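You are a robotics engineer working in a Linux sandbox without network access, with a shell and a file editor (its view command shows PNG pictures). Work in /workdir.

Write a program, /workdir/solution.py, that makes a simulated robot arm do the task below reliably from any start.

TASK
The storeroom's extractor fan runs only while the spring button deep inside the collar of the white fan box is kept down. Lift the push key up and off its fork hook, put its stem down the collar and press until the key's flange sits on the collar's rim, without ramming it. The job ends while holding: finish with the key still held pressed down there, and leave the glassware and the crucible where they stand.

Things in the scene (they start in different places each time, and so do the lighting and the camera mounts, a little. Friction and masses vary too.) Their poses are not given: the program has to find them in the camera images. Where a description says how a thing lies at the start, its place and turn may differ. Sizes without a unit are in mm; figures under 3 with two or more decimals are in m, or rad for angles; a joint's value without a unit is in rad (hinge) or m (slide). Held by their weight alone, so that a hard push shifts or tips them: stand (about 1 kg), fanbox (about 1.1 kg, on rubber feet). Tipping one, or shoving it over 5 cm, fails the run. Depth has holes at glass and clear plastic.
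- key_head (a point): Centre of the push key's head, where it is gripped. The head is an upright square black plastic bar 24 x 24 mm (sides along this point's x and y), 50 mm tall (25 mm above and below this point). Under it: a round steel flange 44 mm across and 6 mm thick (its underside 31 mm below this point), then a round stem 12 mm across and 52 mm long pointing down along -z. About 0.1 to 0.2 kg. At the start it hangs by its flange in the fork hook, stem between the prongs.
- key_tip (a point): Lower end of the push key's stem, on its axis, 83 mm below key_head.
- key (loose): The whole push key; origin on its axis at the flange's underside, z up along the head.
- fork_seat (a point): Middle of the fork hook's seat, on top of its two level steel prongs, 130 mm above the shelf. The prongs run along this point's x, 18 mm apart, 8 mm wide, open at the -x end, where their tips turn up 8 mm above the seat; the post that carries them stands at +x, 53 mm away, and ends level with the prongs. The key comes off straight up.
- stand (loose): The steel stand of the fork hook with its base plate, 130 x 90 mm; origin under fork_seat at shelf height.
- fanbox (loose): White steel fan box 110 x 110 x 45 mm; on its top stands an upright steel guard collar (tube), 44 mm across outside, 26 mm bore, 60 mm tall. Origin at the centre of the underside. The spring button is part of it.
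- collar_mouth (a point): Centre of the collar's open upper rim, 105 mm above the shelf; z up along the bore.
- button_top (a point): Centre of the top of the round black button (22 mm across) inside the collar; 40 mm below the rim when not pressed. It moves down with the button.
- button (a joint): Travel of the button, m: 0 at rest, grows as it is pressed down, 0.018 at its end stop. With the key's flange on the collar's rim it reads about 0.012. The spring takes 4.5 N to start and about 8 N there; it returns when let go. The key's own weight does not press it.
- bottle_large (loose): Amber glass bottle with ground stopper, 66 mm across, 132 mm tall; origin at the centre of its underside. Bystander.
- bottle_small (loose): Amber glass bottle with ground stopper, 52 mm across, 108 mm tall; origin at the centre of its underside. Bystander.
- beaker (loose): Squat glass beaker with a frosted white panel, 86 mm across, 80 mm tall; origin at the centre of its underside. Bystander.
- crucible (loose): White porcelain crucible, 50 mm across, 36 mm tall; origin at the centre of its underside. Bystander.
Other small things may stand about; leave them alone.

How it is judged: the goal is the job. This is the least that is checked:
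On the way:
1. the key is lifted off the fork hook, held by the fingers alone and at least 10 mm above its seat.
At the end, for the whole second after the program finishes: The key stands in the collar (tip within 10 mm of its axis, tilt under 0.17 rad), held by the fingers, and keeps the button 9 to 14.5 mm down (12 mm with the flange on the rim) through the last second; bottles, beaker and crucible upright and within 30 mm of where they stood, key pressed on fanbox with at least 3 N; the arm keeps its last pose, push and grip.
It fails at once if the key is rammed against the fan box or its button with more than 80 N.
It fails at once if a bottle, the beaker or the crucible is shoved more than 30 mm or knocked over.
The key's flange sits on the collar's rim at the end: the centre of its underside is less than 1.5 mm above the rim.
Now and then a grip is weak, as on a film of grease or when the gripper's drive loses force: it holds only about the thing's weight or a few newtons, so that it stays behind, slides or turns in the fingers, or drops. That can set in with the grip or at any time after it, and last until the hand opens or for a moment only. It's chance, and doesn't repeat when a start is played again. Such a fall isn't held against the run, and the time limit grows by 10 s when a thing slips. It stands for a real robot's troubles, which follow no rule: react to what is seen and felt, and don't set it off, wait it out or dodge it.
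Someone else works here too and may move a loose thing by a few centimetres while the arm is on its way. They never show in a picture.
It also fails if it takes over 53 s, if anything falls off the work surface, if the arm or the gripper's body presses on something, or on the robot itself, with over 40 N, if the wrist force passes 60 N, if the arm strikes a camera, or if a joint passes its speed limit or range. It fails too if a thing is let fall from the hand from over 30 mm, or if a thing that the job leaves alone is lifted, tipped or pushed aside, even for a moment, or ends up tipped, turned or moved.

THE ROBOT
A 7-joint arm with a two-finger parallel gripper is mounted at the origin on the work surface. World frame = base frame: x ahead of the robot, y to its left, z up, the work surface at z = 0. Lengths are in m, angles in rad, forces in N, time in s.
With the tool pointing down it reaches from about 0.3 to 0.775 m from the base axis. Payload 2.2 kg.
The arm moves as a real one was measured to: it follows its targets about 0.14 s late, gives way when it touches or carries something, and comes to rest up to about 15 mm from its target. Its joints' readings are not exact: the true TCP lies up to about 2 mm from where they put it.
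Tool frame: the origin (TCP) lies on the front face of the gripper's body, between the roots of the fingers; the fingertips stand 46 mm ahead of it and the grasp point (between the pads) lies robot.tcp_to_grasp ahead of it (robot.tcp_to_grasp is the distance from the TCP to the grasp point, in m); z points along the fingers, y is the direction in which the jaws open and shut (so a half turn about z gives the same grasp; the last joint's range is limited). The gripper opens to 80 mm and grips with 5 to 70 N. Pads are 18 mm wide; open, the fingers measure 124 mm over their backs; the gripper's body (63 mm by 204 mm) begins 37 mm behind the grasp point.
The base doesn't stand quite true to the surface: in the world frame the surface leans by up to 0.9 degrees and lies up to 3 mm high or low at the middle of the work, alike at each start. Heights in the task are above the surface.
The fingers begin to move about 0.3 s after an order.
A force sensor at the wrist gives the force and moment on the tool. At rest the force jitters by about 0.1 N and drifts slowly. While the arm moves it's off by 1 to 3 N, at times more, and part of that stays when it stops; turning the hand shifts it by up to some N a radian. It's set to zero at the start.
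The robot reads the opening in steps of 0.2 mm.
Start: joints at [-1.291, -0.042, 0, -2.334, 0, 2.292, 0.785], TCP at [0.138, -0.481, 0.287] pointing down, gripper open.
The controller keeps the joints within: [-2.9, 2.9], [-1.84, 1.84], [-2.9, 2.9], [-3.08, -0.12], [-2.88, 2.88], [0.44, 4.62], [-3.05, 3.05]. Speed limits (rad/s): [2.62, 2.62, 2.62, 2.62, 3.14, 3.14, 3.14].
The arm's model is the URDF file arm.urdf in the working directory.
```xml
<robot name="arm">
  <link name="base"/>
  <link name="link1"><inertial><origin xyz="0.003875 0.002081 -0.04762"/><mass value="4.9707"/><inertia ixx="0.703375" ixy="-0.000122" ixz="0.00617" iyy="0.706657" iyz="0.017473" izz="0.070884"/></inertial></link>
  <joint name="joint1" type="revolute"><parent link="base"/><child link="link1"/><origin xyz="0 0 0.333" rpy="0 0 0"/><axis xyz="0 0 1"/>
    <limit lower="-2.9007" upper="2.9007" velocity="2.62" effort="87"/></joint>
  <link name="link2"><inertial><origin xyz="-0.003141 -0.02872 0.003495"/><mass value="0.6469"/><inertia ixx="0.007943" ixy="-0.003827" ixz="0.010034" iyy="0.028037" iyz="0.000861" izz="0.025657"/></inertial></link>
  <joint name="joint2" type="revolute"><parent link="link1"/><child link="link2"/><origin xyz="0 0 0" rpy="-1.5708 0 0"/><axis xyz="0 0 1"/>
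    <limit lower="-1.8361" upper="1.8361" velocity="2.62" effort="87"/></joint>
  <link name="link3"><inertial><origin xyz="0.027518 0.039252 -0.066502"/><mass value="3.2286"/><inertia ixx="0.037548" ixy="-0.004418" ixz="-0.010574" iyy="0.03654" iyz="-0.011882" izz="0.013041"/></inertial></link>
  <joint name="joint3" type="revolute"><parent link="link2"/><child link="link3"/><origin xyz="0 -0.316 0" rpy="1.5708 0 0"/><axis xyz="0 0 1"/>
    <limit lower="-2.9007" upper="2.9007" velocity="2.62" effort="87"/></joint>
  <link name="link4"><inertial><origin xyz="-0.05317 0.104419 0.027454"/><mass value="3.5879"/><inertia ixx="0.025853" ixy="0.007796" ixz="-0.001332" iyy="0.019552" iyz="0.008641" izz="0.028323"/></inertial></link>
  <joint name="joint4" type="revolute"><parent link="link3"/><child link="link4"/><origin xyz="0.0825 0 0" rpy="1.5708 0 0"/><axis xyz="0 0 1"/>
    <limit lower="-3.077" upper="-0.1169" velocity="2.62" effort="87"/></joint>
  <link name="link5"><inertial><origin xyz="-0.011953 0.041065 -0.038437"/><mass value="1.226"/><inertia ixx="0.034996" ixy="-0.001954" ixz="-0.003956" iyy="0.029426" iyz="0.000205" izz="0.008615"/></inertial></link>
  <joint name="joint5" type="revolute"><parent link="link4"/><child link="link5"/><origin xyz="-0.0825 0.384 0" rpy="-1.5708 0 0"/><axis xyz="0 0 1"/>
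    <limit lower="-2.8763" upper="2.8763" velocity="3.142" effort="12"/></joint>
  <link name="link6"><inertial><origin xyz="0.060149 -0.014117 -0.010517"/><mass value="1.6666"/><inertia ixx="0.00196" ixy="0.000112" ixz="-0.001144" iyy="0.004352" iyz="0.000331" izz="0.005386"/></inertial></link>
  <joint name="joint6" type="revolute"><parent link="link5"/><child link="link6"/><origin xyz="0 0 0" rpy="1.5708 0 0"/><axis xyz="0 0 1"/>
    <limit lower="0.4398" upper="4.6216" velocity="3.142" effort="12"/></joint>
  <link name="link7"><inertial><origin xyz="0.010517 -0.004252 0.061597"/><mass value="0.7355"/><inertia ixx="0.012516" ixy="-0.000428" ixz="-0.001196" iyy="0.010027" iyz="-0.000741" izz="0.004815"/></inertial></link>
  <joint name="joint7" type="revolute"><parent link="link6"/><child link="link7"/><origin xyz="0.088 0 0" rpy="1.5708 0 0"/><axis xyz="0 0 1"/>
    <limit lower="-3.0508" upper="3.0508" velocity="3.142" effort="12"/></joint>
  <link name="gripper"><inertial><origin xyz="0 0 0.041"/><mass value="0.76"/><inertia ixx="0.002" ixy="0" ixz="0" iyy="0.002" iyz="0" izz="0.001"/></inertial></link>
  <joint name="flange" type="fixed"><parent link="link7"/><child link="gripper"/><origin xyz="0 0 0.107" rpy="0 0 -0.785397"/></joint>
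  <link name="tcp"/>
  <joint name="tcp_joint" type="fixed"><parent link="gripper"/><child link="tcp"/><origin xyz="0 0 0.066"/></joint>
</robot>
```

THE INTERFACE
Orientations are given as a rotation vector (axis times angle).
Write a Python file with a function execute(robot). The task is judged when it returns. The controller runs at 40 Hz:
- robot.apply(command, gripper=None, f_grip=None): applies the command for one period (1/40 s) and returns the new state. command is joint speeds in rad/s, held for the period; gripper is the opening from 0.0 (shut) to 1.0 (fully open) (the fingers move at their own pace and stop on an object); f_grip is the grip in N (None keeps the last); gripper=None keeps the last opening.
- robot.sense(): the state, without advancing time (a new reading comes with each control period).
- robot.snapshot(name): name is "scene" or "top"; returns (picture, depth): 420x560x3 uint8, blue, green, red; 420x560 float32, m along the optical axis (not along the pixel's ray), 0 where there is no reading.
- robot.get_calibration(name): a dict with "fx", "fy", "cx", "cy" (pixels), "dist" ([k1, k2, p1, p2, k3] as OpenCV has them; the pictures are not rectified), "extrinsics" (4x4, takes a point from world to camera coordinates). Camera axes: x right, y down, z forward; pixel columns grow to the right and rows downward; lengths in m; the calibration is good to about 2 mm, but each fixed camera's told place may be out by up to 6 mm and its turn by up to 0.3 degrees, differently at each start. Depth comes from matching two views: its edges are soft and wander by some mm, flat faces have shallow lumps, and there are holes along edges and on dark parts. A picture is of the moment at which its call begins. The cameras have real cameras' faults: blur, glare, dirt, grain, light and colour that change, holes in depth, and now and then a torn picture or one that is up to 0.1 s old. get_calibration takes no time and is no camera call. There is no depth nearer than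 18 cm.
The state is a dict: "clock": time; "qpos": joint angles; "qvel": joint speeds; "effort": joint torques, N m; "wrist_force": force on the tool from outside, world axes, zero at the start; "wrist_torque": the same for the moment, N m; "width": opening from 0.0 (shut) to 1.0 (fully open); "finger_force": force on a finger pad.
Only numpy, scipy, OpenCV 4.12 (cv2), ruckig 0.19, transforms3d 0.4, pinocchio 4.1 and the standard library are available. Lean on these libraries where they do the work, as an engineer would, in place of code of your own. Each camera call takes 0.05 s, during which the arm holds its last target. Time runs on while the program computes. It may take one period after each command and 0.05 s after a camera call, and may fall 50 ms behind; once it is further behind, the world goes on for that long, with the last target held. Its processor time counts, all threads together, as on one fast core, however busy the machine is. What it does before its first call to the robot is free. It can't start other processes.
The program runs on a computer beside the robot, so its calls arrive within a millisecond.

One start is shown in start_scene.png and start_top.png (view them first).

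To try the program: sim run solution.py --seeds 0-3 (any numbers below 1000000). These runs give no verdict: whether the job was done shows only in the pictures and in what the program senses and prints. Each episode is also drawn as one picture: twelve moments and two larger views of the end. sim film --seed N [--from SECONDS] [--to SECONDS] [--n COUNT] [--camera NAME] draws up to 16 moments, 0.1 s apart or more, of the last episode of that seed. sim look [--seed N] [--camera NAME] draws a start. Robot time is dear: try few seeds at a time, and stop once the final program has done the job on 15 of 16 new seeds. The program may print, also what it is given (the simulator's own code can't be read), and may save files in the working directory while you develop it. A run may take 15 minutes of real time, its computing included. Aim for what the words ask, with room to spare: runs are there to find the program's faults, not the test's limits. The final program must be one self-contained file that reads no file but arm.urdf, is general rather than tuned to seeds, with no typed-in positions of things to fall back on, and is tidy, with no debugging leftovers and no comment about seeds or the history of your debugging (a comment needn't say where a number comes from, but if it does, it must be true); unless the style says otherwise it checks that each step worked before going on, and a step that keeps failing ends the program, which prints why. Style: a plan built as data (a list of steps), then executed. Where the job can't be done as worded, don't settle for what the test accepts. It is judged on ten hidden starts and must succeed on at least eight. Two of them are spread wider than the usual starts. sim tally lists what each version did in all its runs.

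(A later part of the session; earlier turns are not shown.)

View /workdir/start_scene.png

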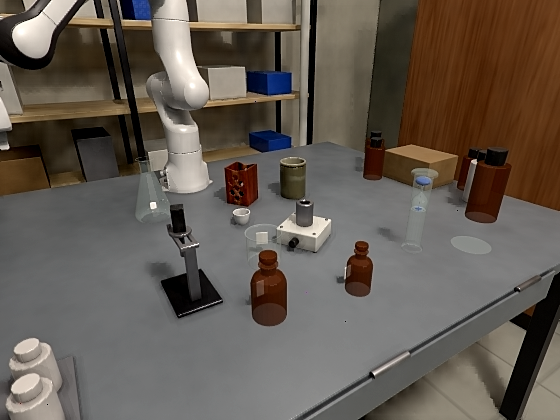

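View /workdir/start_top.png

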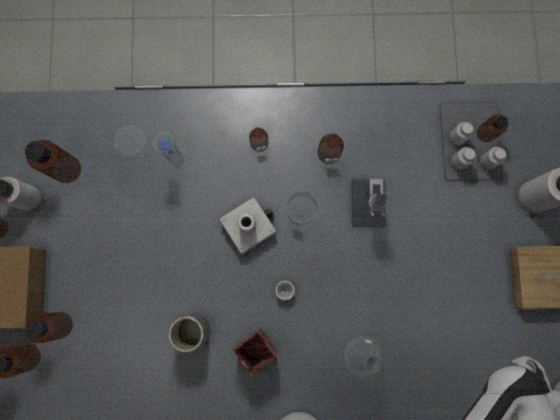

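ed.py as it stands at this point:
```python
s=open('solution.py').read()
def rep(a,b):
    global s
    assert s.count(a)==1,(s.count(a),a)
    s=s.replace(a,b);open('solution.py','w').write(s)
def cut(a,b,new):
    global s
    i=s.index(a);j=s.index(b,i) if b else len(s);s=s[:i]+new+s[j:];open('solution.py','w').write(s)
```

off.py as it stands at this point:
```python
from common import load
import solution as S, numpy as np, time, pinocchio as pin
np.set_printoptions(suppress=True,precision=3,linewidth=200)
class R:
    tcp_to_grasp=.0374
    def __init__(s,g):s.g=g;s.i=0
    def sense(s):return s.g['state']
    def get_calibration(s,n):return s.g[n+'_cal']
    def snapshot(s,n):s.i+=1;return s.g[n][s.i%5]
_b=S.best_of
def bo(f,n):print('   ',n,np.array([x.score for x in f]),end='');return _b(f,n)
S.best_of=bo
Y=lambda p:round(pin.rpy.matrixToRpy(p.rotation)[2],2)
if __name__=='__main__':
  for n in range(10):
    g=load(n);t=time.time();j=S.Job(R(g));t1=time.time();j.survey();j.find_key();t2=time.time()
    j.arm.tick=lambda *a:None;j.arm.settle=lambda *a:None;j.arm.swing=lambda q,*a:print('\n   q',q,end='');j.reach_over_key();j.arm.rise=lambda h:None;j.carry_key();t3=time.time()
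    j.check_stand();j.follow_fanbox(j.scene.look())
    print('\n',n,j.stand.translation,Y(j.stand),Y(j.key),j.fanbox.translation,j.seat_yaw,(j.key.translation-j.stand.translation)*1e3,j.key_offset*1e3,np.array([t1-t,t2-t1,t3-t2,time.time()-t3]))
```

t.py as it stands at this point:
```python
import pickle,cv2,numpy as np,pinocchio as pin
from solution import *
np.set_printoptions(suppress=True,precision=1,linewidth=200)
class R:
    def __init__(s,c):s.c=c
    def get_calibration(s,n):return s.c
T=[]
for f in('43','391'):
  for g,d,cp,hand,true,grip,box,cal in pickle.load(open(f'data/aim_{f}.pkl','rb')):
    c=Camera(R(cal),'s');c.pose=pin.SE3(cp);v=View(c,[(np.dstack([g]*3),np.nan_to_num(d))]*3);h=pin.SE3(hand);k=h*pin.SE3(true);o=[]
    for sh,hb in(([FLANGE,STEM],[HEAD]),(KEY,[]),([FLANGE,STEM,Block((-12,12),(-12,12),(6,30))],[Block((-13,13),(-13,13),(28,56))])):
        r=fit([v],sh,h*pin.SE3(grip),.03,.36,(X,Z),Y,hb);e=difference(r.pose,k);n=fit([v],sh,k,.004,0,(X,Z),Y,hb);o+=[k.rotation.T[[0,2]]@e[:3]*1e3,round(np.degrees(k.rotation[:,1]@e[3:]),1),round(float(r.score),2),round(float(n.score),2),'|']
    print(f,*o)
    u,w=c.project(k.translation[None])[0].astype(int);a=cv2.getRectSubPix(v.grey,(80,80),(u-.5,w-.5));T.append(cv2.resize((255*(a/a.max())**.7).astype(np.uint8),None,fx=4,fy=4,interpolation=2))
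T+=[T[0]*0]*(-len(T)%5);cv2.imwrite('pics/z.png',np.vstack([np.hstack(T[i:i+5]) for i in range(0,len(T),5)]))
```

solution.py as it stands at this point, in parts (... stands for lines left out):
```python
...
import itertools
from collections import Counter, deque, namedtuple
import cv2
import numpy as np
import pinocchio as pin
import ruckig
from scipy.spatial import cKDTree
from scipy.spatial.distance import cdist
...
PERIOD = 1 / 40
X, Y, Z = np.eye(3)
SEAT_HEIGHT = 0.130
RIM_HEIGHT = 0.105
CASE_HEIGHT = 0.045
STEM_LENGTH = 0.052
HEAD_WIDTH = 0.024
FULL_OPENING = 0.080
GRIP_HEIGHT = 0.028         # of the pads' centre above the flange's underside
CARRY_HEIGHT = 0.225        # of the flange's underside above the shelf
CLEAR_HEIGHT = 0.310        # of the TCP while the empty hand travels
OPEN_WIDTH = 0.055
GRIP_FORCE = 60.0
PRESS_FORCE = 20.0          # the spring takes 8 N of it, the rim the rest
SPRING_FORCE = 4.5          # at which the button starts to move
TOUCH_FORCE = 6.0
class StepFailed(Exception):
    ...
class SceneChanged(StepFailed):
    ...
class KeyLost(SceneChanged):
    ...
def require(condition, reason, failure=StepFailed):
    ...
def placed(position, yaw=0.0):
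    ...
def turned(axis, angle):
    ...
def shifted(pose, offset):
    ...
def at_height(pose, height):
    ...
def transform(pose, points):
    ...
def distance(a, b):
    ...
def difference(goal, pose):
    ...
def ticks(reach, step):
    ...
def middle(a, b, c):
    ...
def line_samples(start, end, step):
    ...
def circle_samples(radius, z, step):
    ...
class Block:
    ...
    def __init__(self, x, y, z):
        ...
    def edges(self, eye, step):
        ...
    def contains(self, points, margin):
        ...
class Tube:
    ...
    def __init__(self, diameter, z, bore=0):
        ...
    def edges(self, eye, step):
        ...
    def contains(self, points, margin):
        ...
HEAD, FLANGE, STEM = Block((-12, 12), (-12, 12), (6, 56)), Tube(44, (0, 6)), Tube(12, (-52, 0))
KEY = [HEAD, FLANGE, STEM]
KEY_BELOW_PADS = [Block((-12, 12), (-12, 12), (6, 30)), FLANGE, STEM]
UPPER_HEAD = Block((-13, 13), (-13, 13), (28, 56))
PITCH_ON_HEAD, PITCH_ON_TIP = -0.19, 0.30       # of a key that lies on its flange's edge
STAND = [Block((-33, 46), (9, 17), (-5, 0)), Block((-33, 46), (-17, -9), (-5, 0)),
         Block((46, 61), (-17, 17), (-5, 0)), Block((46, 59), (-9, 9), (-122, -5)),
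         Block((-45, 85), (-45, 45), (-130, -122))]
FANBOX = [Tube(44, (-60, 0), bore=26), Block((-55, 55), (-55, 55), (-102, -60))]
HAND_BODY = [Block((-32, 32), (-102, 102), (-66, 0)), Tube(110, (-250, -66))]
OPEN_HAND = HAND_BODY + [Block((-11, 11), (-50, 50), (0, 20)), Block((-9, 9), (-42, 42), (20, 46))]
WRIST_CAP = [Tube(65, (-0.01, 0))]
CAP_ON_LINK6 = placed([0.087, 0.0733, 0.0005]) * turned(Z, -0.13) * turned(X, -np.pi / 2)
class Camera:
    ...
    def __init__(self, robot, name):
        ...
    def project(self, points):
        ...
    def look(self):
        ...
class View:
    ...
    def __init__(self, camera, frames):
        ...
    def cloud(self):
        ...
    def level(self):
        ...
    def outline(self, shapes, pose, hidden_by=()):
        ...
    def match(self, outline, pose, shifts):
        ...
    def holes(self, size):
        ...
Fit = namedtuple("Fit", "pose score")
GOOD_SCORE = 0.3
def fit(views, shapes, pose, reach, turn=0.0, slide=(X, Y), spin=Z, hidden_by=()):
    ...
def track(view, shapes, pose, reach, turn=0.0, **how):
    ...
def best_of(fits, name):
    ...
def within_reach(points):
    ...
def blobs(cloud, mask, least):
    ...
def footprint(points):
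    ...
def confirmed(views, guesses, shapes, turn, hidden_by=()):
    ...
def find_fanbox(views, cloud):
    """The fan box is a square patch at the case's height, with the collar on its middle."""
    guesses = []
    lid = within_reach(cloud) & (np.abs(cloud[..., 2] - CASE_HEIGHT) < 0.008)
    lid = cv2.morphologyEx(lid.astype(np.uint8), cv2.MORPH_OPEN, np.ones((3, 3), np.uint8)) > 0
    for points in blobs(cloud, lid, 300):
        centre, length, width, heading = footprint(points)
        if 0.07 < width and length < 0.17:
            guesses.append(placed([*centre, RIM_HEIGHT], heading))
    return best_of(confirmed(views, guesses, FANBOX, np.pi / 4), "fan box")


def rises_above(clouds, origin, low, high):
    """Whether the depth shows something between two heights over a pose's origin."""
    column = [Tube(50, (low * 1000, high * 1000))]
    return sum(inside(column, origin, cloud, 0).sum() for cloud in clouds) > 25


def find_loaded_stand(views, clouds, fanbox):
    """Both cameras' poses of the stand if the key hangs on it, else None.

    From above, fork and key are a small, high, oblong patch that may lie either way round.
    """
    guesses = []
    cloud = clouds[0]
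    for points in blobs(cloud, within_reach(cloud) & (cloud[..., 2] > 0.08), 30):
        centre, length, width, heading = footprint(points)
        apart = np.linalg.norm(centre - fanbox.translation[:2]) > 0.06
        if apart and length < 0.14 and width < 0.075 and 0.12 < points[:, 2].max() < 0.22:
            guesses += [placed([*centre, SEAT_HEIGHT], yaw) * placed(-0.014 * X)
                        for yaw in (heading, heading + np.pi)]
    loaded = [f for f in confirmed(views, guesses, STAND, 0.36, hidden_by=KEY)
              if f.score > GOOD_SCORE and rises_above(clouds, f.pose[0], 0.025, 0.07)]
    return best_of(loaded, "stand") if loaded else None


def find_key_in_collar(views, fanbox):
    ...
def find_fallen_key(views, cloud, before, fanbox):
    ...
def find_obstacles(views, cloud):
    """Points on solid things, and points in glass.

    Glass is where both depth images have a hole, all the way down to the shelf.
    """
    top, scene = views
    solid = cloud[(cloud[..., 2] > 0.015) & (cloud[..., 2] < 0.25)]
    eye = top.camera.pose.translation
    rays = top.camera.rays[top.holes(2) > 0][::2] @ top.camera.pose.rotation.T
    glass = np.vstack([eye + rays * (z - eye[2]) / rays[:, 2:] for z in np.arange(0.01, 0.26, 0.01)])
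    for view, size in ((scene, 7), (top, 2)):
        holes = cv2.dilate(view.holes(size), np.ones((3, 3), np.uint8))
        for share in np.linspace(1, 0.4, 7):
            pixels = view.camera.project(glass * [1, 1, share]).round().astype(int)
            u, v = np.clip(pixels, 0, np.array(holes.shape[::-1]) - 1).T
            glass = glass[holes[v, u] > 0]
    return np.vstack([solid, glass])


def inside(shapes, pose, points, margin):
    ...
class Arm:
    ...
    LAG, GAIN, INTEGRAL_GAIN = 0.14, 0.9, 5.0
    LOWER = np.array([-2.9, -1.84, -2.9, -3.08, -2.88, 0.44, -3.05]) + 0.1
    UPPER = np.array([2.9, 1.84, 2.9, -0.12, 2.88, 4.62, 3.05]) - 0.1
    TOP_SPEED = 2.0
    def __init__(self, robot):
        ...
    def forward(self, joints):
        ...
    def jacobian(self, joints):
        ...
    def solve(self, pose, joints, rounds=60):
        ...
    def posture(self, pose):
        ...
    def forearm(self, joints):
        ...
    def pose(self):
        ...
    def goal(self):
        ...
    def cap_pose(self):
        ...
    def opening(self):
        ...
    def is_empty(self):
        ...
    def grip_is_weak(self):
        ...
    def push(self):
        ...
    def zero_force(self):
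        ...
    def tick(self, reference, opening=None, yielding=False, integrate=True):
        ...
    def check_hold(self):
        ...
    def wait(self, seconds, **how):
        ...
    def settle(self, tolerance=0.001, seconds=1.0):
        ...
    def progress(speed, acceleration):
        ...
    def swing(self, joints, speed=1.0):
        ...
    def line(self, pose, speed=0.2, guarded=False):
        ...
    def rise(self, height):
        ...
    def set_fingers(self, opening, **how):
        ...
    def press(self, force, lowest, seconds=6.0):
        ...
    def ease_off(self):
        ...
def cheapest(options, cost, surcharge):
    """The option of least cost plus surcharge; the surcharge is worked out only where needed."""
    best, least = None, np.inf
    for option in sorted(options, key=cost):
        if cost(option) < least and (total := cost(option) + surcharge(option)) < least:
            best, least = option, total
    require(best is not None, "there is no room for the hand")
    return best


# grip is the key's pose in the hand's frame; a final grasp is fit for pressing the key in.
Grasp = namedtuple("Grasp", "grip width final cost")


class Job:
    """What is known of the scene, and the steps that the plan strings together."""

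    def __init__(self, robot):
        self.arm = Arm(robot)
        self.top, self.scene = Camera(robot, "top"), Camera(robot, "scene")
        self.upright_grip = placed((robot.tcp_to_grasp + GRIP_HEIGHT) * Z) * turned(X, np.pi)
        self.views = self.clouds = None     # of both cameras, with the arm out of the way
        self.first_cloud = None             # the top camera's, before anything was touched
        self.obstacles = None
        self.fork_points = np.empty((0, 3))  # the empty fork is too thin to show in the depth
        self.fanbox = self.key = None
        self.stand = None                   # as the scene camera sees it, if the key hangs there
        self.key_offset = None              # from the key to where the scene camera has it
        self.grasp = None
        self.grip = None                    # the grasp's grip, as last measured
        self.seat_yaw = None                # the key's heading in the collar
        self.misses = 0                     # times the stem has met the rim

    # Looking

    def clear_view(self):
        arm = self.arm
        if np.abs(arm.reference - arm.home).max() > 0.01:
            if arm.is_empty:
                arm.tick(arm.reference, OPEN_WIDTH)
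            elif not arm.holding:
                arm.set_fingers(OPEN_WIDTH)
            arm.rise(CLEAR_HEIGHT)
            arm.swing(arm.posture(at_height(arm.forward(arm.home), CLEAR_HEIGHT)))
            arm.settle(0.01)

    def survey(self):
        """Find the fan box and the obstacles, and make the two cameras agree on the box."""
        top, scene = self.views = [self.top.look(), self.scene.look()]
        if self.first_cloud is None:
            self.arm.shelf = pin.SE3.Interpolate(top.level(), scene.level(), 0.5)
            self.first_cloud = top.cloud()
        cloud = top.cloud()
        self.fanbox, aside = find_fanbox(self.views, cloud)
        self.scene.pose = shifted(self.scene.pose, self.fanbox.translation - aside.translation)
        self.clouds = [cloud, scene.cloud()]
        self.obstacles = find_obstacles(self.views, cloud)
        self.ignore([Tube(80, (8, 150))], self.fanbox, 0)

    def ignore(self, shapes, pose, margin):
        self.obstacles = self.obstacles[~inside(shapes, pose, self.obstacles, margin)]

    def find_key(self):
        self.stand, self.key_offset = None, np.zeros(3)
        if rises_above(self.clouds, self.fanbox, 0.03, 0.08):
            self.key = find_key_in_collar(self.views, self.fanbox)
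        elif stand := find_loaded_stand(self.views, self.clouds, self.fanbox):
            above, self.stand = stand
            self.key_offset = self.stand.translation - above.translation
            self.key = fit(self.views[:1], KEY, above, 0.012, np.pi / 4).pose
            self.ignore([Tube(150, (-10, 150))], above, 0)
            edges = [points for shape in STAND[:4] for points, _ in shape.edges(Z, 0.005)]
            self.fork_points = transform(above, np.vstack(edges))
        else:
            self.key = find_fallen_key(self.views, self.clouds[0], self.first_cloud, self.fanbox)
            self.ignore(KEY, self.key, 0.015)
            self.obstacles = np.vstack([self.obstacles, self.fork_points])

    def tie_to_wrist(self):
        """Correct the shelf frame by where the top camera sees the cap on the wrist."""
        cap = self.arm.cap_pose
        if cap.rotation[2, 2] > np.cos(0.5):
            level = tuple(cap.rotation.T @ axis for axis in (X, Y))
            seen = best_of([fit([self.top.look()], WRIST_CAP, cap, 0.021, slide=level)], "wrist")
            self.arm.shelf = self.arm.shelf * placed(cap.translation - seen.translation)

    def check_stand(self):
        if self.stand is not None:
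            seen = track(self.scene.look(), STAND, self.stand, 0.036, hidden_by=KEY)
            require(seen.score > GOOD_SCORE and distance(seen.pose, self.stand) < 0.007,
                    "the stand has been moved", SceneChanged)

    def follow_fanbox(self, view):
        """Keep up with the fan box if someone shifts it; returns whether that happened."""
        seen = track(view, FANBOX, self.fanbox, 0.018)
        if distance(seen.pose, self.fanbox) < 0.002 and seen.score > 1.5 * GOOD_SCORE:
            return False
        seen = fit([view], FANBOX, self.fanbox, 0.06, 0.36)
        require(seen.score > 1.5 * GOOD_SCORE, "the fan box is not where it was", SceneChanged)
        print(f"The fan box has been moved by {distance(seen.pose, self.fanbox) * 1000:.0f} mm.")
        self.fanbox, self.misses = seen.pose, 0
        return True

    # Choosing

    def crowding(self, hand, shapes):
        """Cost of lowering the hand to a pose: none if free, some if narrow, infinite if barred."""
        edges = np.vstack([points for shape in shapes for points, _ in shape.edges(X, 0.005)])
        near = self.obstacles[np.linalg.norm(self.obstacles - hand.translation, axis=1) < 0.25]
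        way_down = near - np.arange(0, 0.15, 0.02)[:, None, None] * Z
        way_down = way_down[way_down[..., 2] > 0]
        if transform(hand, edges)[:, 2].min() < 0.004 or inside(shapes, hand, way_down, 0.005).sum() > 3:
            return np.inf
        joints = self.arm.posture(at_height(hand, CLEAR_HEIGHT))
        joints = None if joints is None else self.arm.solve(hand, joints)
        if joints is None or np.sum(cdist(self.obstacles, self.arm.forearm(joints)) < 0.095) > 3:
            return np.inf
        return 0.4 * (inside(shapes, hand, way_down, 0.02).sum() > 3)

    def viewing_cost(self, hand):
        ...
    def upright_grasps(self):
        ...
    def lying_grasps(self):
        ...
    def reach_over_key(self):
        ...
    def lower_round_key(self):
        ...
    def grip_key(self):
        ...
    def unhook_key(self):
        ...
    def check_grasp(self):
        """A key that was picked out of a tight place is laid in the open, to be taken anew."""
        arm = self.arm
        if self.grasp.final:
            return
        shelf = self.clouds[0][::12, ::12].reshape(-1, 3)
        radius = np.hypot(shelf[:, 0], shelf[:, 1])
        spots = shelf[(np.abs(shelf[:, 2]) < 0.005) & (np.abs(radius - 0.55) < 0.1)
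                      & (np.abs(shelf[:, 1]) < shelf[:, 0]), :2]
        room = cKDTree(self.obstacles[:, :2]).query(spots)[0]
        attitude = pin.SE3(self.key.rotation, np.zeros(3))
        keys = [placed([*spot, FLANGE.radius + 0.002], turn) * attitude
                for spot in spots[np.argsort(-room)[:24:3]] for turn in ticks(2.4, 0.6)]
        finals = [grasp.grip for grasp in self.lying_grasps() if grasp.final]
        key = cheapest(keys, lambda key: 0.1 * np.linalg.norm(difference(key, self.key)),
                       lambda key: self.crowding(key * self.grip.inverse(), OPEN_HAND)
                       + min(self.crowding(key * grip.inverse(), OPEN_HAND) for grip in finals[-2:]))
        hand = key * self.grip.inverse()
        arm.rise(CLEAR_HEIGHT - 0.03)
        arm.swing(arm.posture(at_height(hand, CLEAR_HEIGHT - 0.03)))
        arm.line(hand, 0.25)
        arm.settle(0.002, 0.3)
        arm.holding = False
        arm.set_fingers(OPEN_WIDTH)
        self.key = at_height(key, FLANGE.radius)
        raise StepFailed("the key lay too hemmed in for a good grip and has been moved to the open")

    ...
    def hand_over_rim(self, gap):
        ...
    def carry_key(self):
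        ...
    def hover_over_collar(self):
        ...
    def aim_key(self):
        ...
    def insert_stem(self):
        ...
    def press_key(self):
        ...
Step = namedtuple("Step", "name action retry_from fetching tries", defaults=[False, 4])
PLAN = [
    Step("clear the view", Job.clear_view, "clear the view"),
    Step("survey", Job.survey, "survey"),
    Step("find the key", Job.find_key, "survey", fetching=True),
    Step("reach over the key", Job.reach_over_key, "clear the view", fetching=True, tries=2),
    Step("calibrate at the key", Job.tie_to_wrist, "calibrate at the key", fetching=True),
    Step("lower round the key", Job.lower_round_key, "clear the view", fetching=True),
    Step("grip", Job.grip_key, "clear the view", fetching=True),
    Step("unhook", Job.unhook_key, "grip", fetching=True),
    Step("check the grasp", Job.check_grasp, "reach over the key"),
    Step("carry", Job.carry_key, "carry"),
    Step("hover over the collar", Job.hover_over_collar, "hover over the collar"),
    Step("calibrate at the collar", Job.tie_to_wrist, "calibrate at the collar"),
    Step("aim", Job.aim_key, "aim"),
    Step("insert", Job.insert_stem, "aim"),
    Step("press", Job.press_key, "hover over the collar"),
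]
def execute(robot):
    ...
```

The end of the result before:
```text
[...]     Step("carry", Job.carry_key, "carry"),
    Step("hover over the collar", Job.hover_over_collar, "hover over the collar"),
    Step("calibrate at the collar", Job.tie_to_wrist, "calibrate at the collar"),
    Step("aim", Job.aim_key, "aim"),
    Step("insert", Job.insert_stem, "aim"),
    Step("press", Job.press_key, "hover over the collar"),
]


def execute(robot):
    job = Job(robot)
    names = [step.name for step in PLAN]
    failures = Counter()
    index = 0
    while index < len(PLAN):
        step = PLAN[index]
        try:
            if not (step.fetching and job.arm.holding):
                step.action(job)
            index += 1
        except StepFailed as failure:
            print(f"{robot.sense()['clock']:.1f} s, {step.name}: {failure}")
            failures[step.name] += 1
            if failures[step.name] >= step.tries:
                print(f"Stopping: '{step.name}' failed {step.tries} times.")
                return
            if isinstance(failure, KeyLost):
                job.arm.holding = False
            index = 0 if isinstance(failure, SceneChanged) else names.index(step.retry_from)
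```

```bash
cd /workdir; python3 - <<'E'
from ed import *
cut("    def follow_fanbox","    # Choosing",'''    def follow_fanbox(self, view):
        """Keep up with the fan box if someone shifts it."""
        enough = 0.7 * self.fanbox_score
        seen = track(view, FANBOX, self.fanbox, 0.018)
        if distance(seen.pose, self.fanbox) > 0.002 or seen.score < enough:
            seen = fit([view], FANBOX, self.fanbox, 0.06, 0.36)
            require(seen.score > enough, "the fan box is not where it was", SceneChanged)
            print(f"The fan box has been moved by {distance(seen.pose, self.fanbox) * 1000:.0f} mm.")
            self.fanbox, self.misses = seen.pose, 0

''')
rep('''        self.clouds = [cloud''','''        self.fanbox_score = fit([scene], FANBOX, self.fanbox, 0.001).score
        self.clouds = [cloud''')
cut("        self.views = self.clouds = None","    # Looking",'''        self.views = self.clouds = None         # of both cameras, the arm out of the way
        self.first_cloud = None                 # the top camera's, before anything was touched
        self.obstacles = None
        self.fork_points = np.empty((0, 3))     # the empty fork is too thin for the depth
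        self.fanbox = self.fanbox_score = None
        self.stand = None                       # as the scene camera has it, if the key is on it
        self.key = None                         # where it rests before it is gripped
        self.key_offset = None                  # from there to where the scene camera has it
        self.grasp = None
        self.grip = None                        # the grasp's grip, as last measured
        self.seat_yaw = None                    # the key's heading in the collar
        self.misses = 0                         # times the stem has met the rim

''')
rep('''        centre, length, width, heading = footprint(points)
        if 0.07 < width and length < 0.17:
            guesses.append(placed([*centre, RIM_HEIGHT], heading))''','''        _, length, width, heading = footprint(points)
        if width > 0.07 and length < 0.22:
            guesses.append(placed([*np.median(points[:, :2], axis=0), RIM_HEIGHT], heading))''')
rep('''        if transform(hand, edges)[:, 2].min() < 0.004 or inside(shapes, hand, way_down, 0.005).sum() > 3:
''','''        on_shelf = transform(hand, edges)[:, 2].min() < 0.004
        if on_shelf or inside(shapes, hand, way_down, 0.005).sum() > 3:
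''')
cut("        finals = [grasp.grip","        hand = key * self.grip.inverse()",'''        finals = [grasp.grip for grasp in self.lying_grasps() if grasp.final]

        def crowding(key):
            return self.crowding(key * self.grip.inverse(), OPEN_HAND) + min(
                self.crowding(key * grip.inverse(), OPEN_HAND) for grip in finals)

        key = cheapest(keys, lambda key: 0.3 * np.linalg.norm(difference(key, self.key)), crowding)
''')
rep('''    glass = np.vstack([eye + rays * (z - eye[2]) / rays[:, 2:] for z in np.arange(0.01, 0.26, 0.01)])''','''    heights = np.arange(0.01, 0.26, 0.01)
    glass = np.vstack([eye + rays * (z - eye[2]) / rays[:, 2:] for z in heights])''')
rep('''            print(f"The fan box has been moved by {distance(seen.pose, self.fanbox) * 1000:.0f} mm.")''','''            print(f"The fan box has moved by {distance(seen.pose, self.fanbox) * 1000:.0f} mm.")''')
rep("def rises_above(",'''def rises_above(''')
E
awk 'length>100{print FILENAME": "FNR": "length}' solution.py; OMP_NUM_THREADS=1 python3 off.py | grep -v '^   ' | cut -c1-110
cat > t.py <<'E'
from off import *
from solution import *
a=Arm(R(load(0)));bad=[];Q={}
for r in(.3,.35,.5,.7,.75,.775):
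  for b in(-.8,0,.8):
    for yaw in(-.8,.3,1.5):
      h=placed([r*np.cos(b),r*np.sin(b),.31],yaw)*turned(X,np.pi);q=a.posture(h)
      ok=q is not None and a.solve(at_height(h,.16),q) is not None
      if not ok:bad.append((r,b,yaw))
      else:Q[r,b,yaw]=a.solve(at_height(h,.29),q)
print(bad)
z=[(min(a.forward(p+(q-p)*s).translation[2] for s in np.linspace(0,1,9)),k,l) for k,p in Q.items() for l,q in list(Q.items())+[('home',a.home)] if .34<k[0]<.76 and (l=='home' or .34<l[0]<.76)]
print(min(z,key=lambda x:x[0]))
E
python3 t.py; sed -n '1,125p' solution.py
```

```text
 0 [0.558 0.133 0.13 ] -0.6 -0.28 [ 0.664 -0.052  0.105] -0.7853981633974483 [-1.478  0.196  0.   ] [ 1.478 -0
 1 [ 0.528 -0.096  0.13 ] 0.54 0.48 [0.532 0.245 0.105] 0.7853981633974483 [ 1.205 -0.044  0.   ] [-0.287 -0.1
 2 [0.546 0.153 0.13 ] -0.49 -0.53 [ 0.571 -0.088  0.105] -0.5235987755982988 [-3.474  4.847  0.   ] [ 3.474 -
 3 [ 0.515 -0.26   0.13 ] 0.11 0.03 [0.534 0.102 0.105] 2.356194490192345 [-2.699  0.978  0.   ] [ 3.054 -0.34
 4 [0.679 0.198 0.13 ] -0.51 -0.62 [ 0.53  -0.28   0.105] -0.2617993877991494 [ 2.978 -0.149  0.   ] [-2.978  
 5 [ 0.405 -0.253  0.13 ] -0.24 -0.28 [0.521 0.147 0.105] -0.7853981633974483 [-1.544  2.106  0.   ] [ 2.195 -
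 6 [0.539 0.293 0.13 ] -0.15 -0.51 [ 0.68  -0.222  0.105] -0.5235987755982988 [ 1.496 -0.325  0.   ] [-1.368 -
 7 [0.499 0.3   0.13 ] 0.34 -0.03 [ 0.466 -0.104  0.105] 1.0471975511965976 [ 1.787 -2.212  0.   ] [-0.787  2.
 8 [ 0.432 -0.193  0.13 ] -0.33 -0.51 [0.623 0.155 0.105] -0.7853981633974483 [ 2.819 -2.202  0.   ] [-2.096  
 9 [ 0.492 -0.262  0.13 ] 0.34 -0.24 [0.691 0.093 0.105] -0.7853981633974483 [-3.089  1.524  0.   ] [ 3.411 -1
[(0.3, -0.8, -0.8), (0.3, -0.8, 0.3), (0.3, -0.8, 1.5), (0.3, 0, -0.8), (0.3, 0, 0.3), (0.3, 0, 1.5), (0.3, 0.8, -0.8), (0.3, 0.8, 0.3), (0.3, 0.8, 1.5)]
(np.float64(0.28706369883869776), (0.5, -0.8, -0.8), 'home')
"""Take the push key off its fork hook and hold it pressed into the fan box's collar.

Things are located by laying the edges of their known shapes over the pictures. Poses
are kept in the shelf frame (z = 0 on the work surface, x and y as the top camera has
them), which is tied to the arm by watching the round cap on its wrist. The job itself
is the list PLAN at the end of the file.
"""
import itertools
from collections import Counter, deque, namedtuple

import cv2
import numpy as np
import pinocchio as pin
import ruckig
from scipy.spatial import cKDTree
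from scipy.spatial.distance import cdist

cv2.setNumThreads(1)

PERIOD = 1 / 40
X, Y, Z = np.eye(3)

SEAT_HEIGHT = 0.130
RIM_HEIGHT = 0.105
CASE_HEIGHT = 0.045
STEM_LENGTH = 0.052
HEAD_WIDTH = 0.024
FULL_OPENING = 0.080

GRIP_HEIGHT = 0.028         # of the pads' centre above the flange's underside
CARRY_HEIGHT = 0.225        # of the flange's underside above the shelf
CLEAR_HEIGHT = 0.310        # of the TCP while the empty hand travels
OPEN_WIDTH = 0.055
GRIP_FORCE = 60.0
PRESS_FORCE = 20.0          # the spring takes 8 N of it, the rim the rest
SPRING_FORCE = 4.5          # at which the button starts to move
TOUCH_FORCE = 6.0


class StepFailed(Exception):
    """A step's check did not hold."""


class SceneChanged(StepFailed):
    """Something is no longer where the survey found it."""


class KeyLost(SceneChanged):
    """The key is no longer properly in the hand."""


def require(condition, reason, failure=StepFailed):
    if not condition:
        raise failure(reason)


# ---------------------------------------------------------------------------- geometry

def placed(position, yaw=0.0):
    return pin.SE3(pin.exp3(yaw * Z), np.array(position, float))


def turned(axis, angle):
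    return pin.SE3(pin.exp3(angle * axis), np.zeros(3))


def shifted(pose, offset):
    return pin.SE3(pose.rotation, pose.translation + offset)


def at_height(pose, height):
    return shifted(pose, (height - pose.translation[2]) * Z)


def transform(pose, points):
    return points @ pose.rotation.T + pose.translation


def distance(a, b):
    return np.linalg.norm(a.translation - b.translation)


def difference(goal, pose):
    """The shift and the rotation vector, in world axes, that take pose to goal."""
    return np.r_[goal.translation - pose.translation, pin.log3(goal.rotation @ pose.rotation.T)]


def ticks(reach, step):
    count = round(reach / step)
    return np.arange(-count, count + 1) * step


def middle(a, b, c):
    return np.maximum(np.minimum(a, b), np.minimum(np.maximum(a, b), c))


def line_samples(start, end, step):
    length = np.linalg.norm(end - start)
    count = max(1, round(length / step))
    share = (np.arange(count)[:, None] + 0.5) / count
    return start + share * (end - start), np.tile((end - start) / length, (count, 1))


def circle_samples(radius, z, step):
    angle = np.linspace(0, 2 * np.pi, round(2 * np.pi * radius / step), endpoint=False)
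    cos, sin, zero = np.cos(angle), np.sin(angle), np.zeros_like(angle)
    return np.c_[radius * cos, radius * sin, zero + z], np.c_[-sin, cos, zero]


class Block:
    """A cuboid, given by its ranges in mm along the axes of its part's frame."""

    def __init__(self, x, y, z):
        self.lo, self.hi = np.array([x, y, z]).T / 1000

    def edges(self, eye, step):
        """Points on the edges and the edges' directions there."""
        for axis in range(3):
            others = [a for a in range(3) if a != axis]
            for corner in itertools.product((self.lo, self.hi), repeat=2):
                start, end = self.lo.copy(), self.hi.copy()
                for other, bound in zip(others, corner):
                    start[other] = end[other] = bound[other]
                yield line_samples(start, end, step)
```

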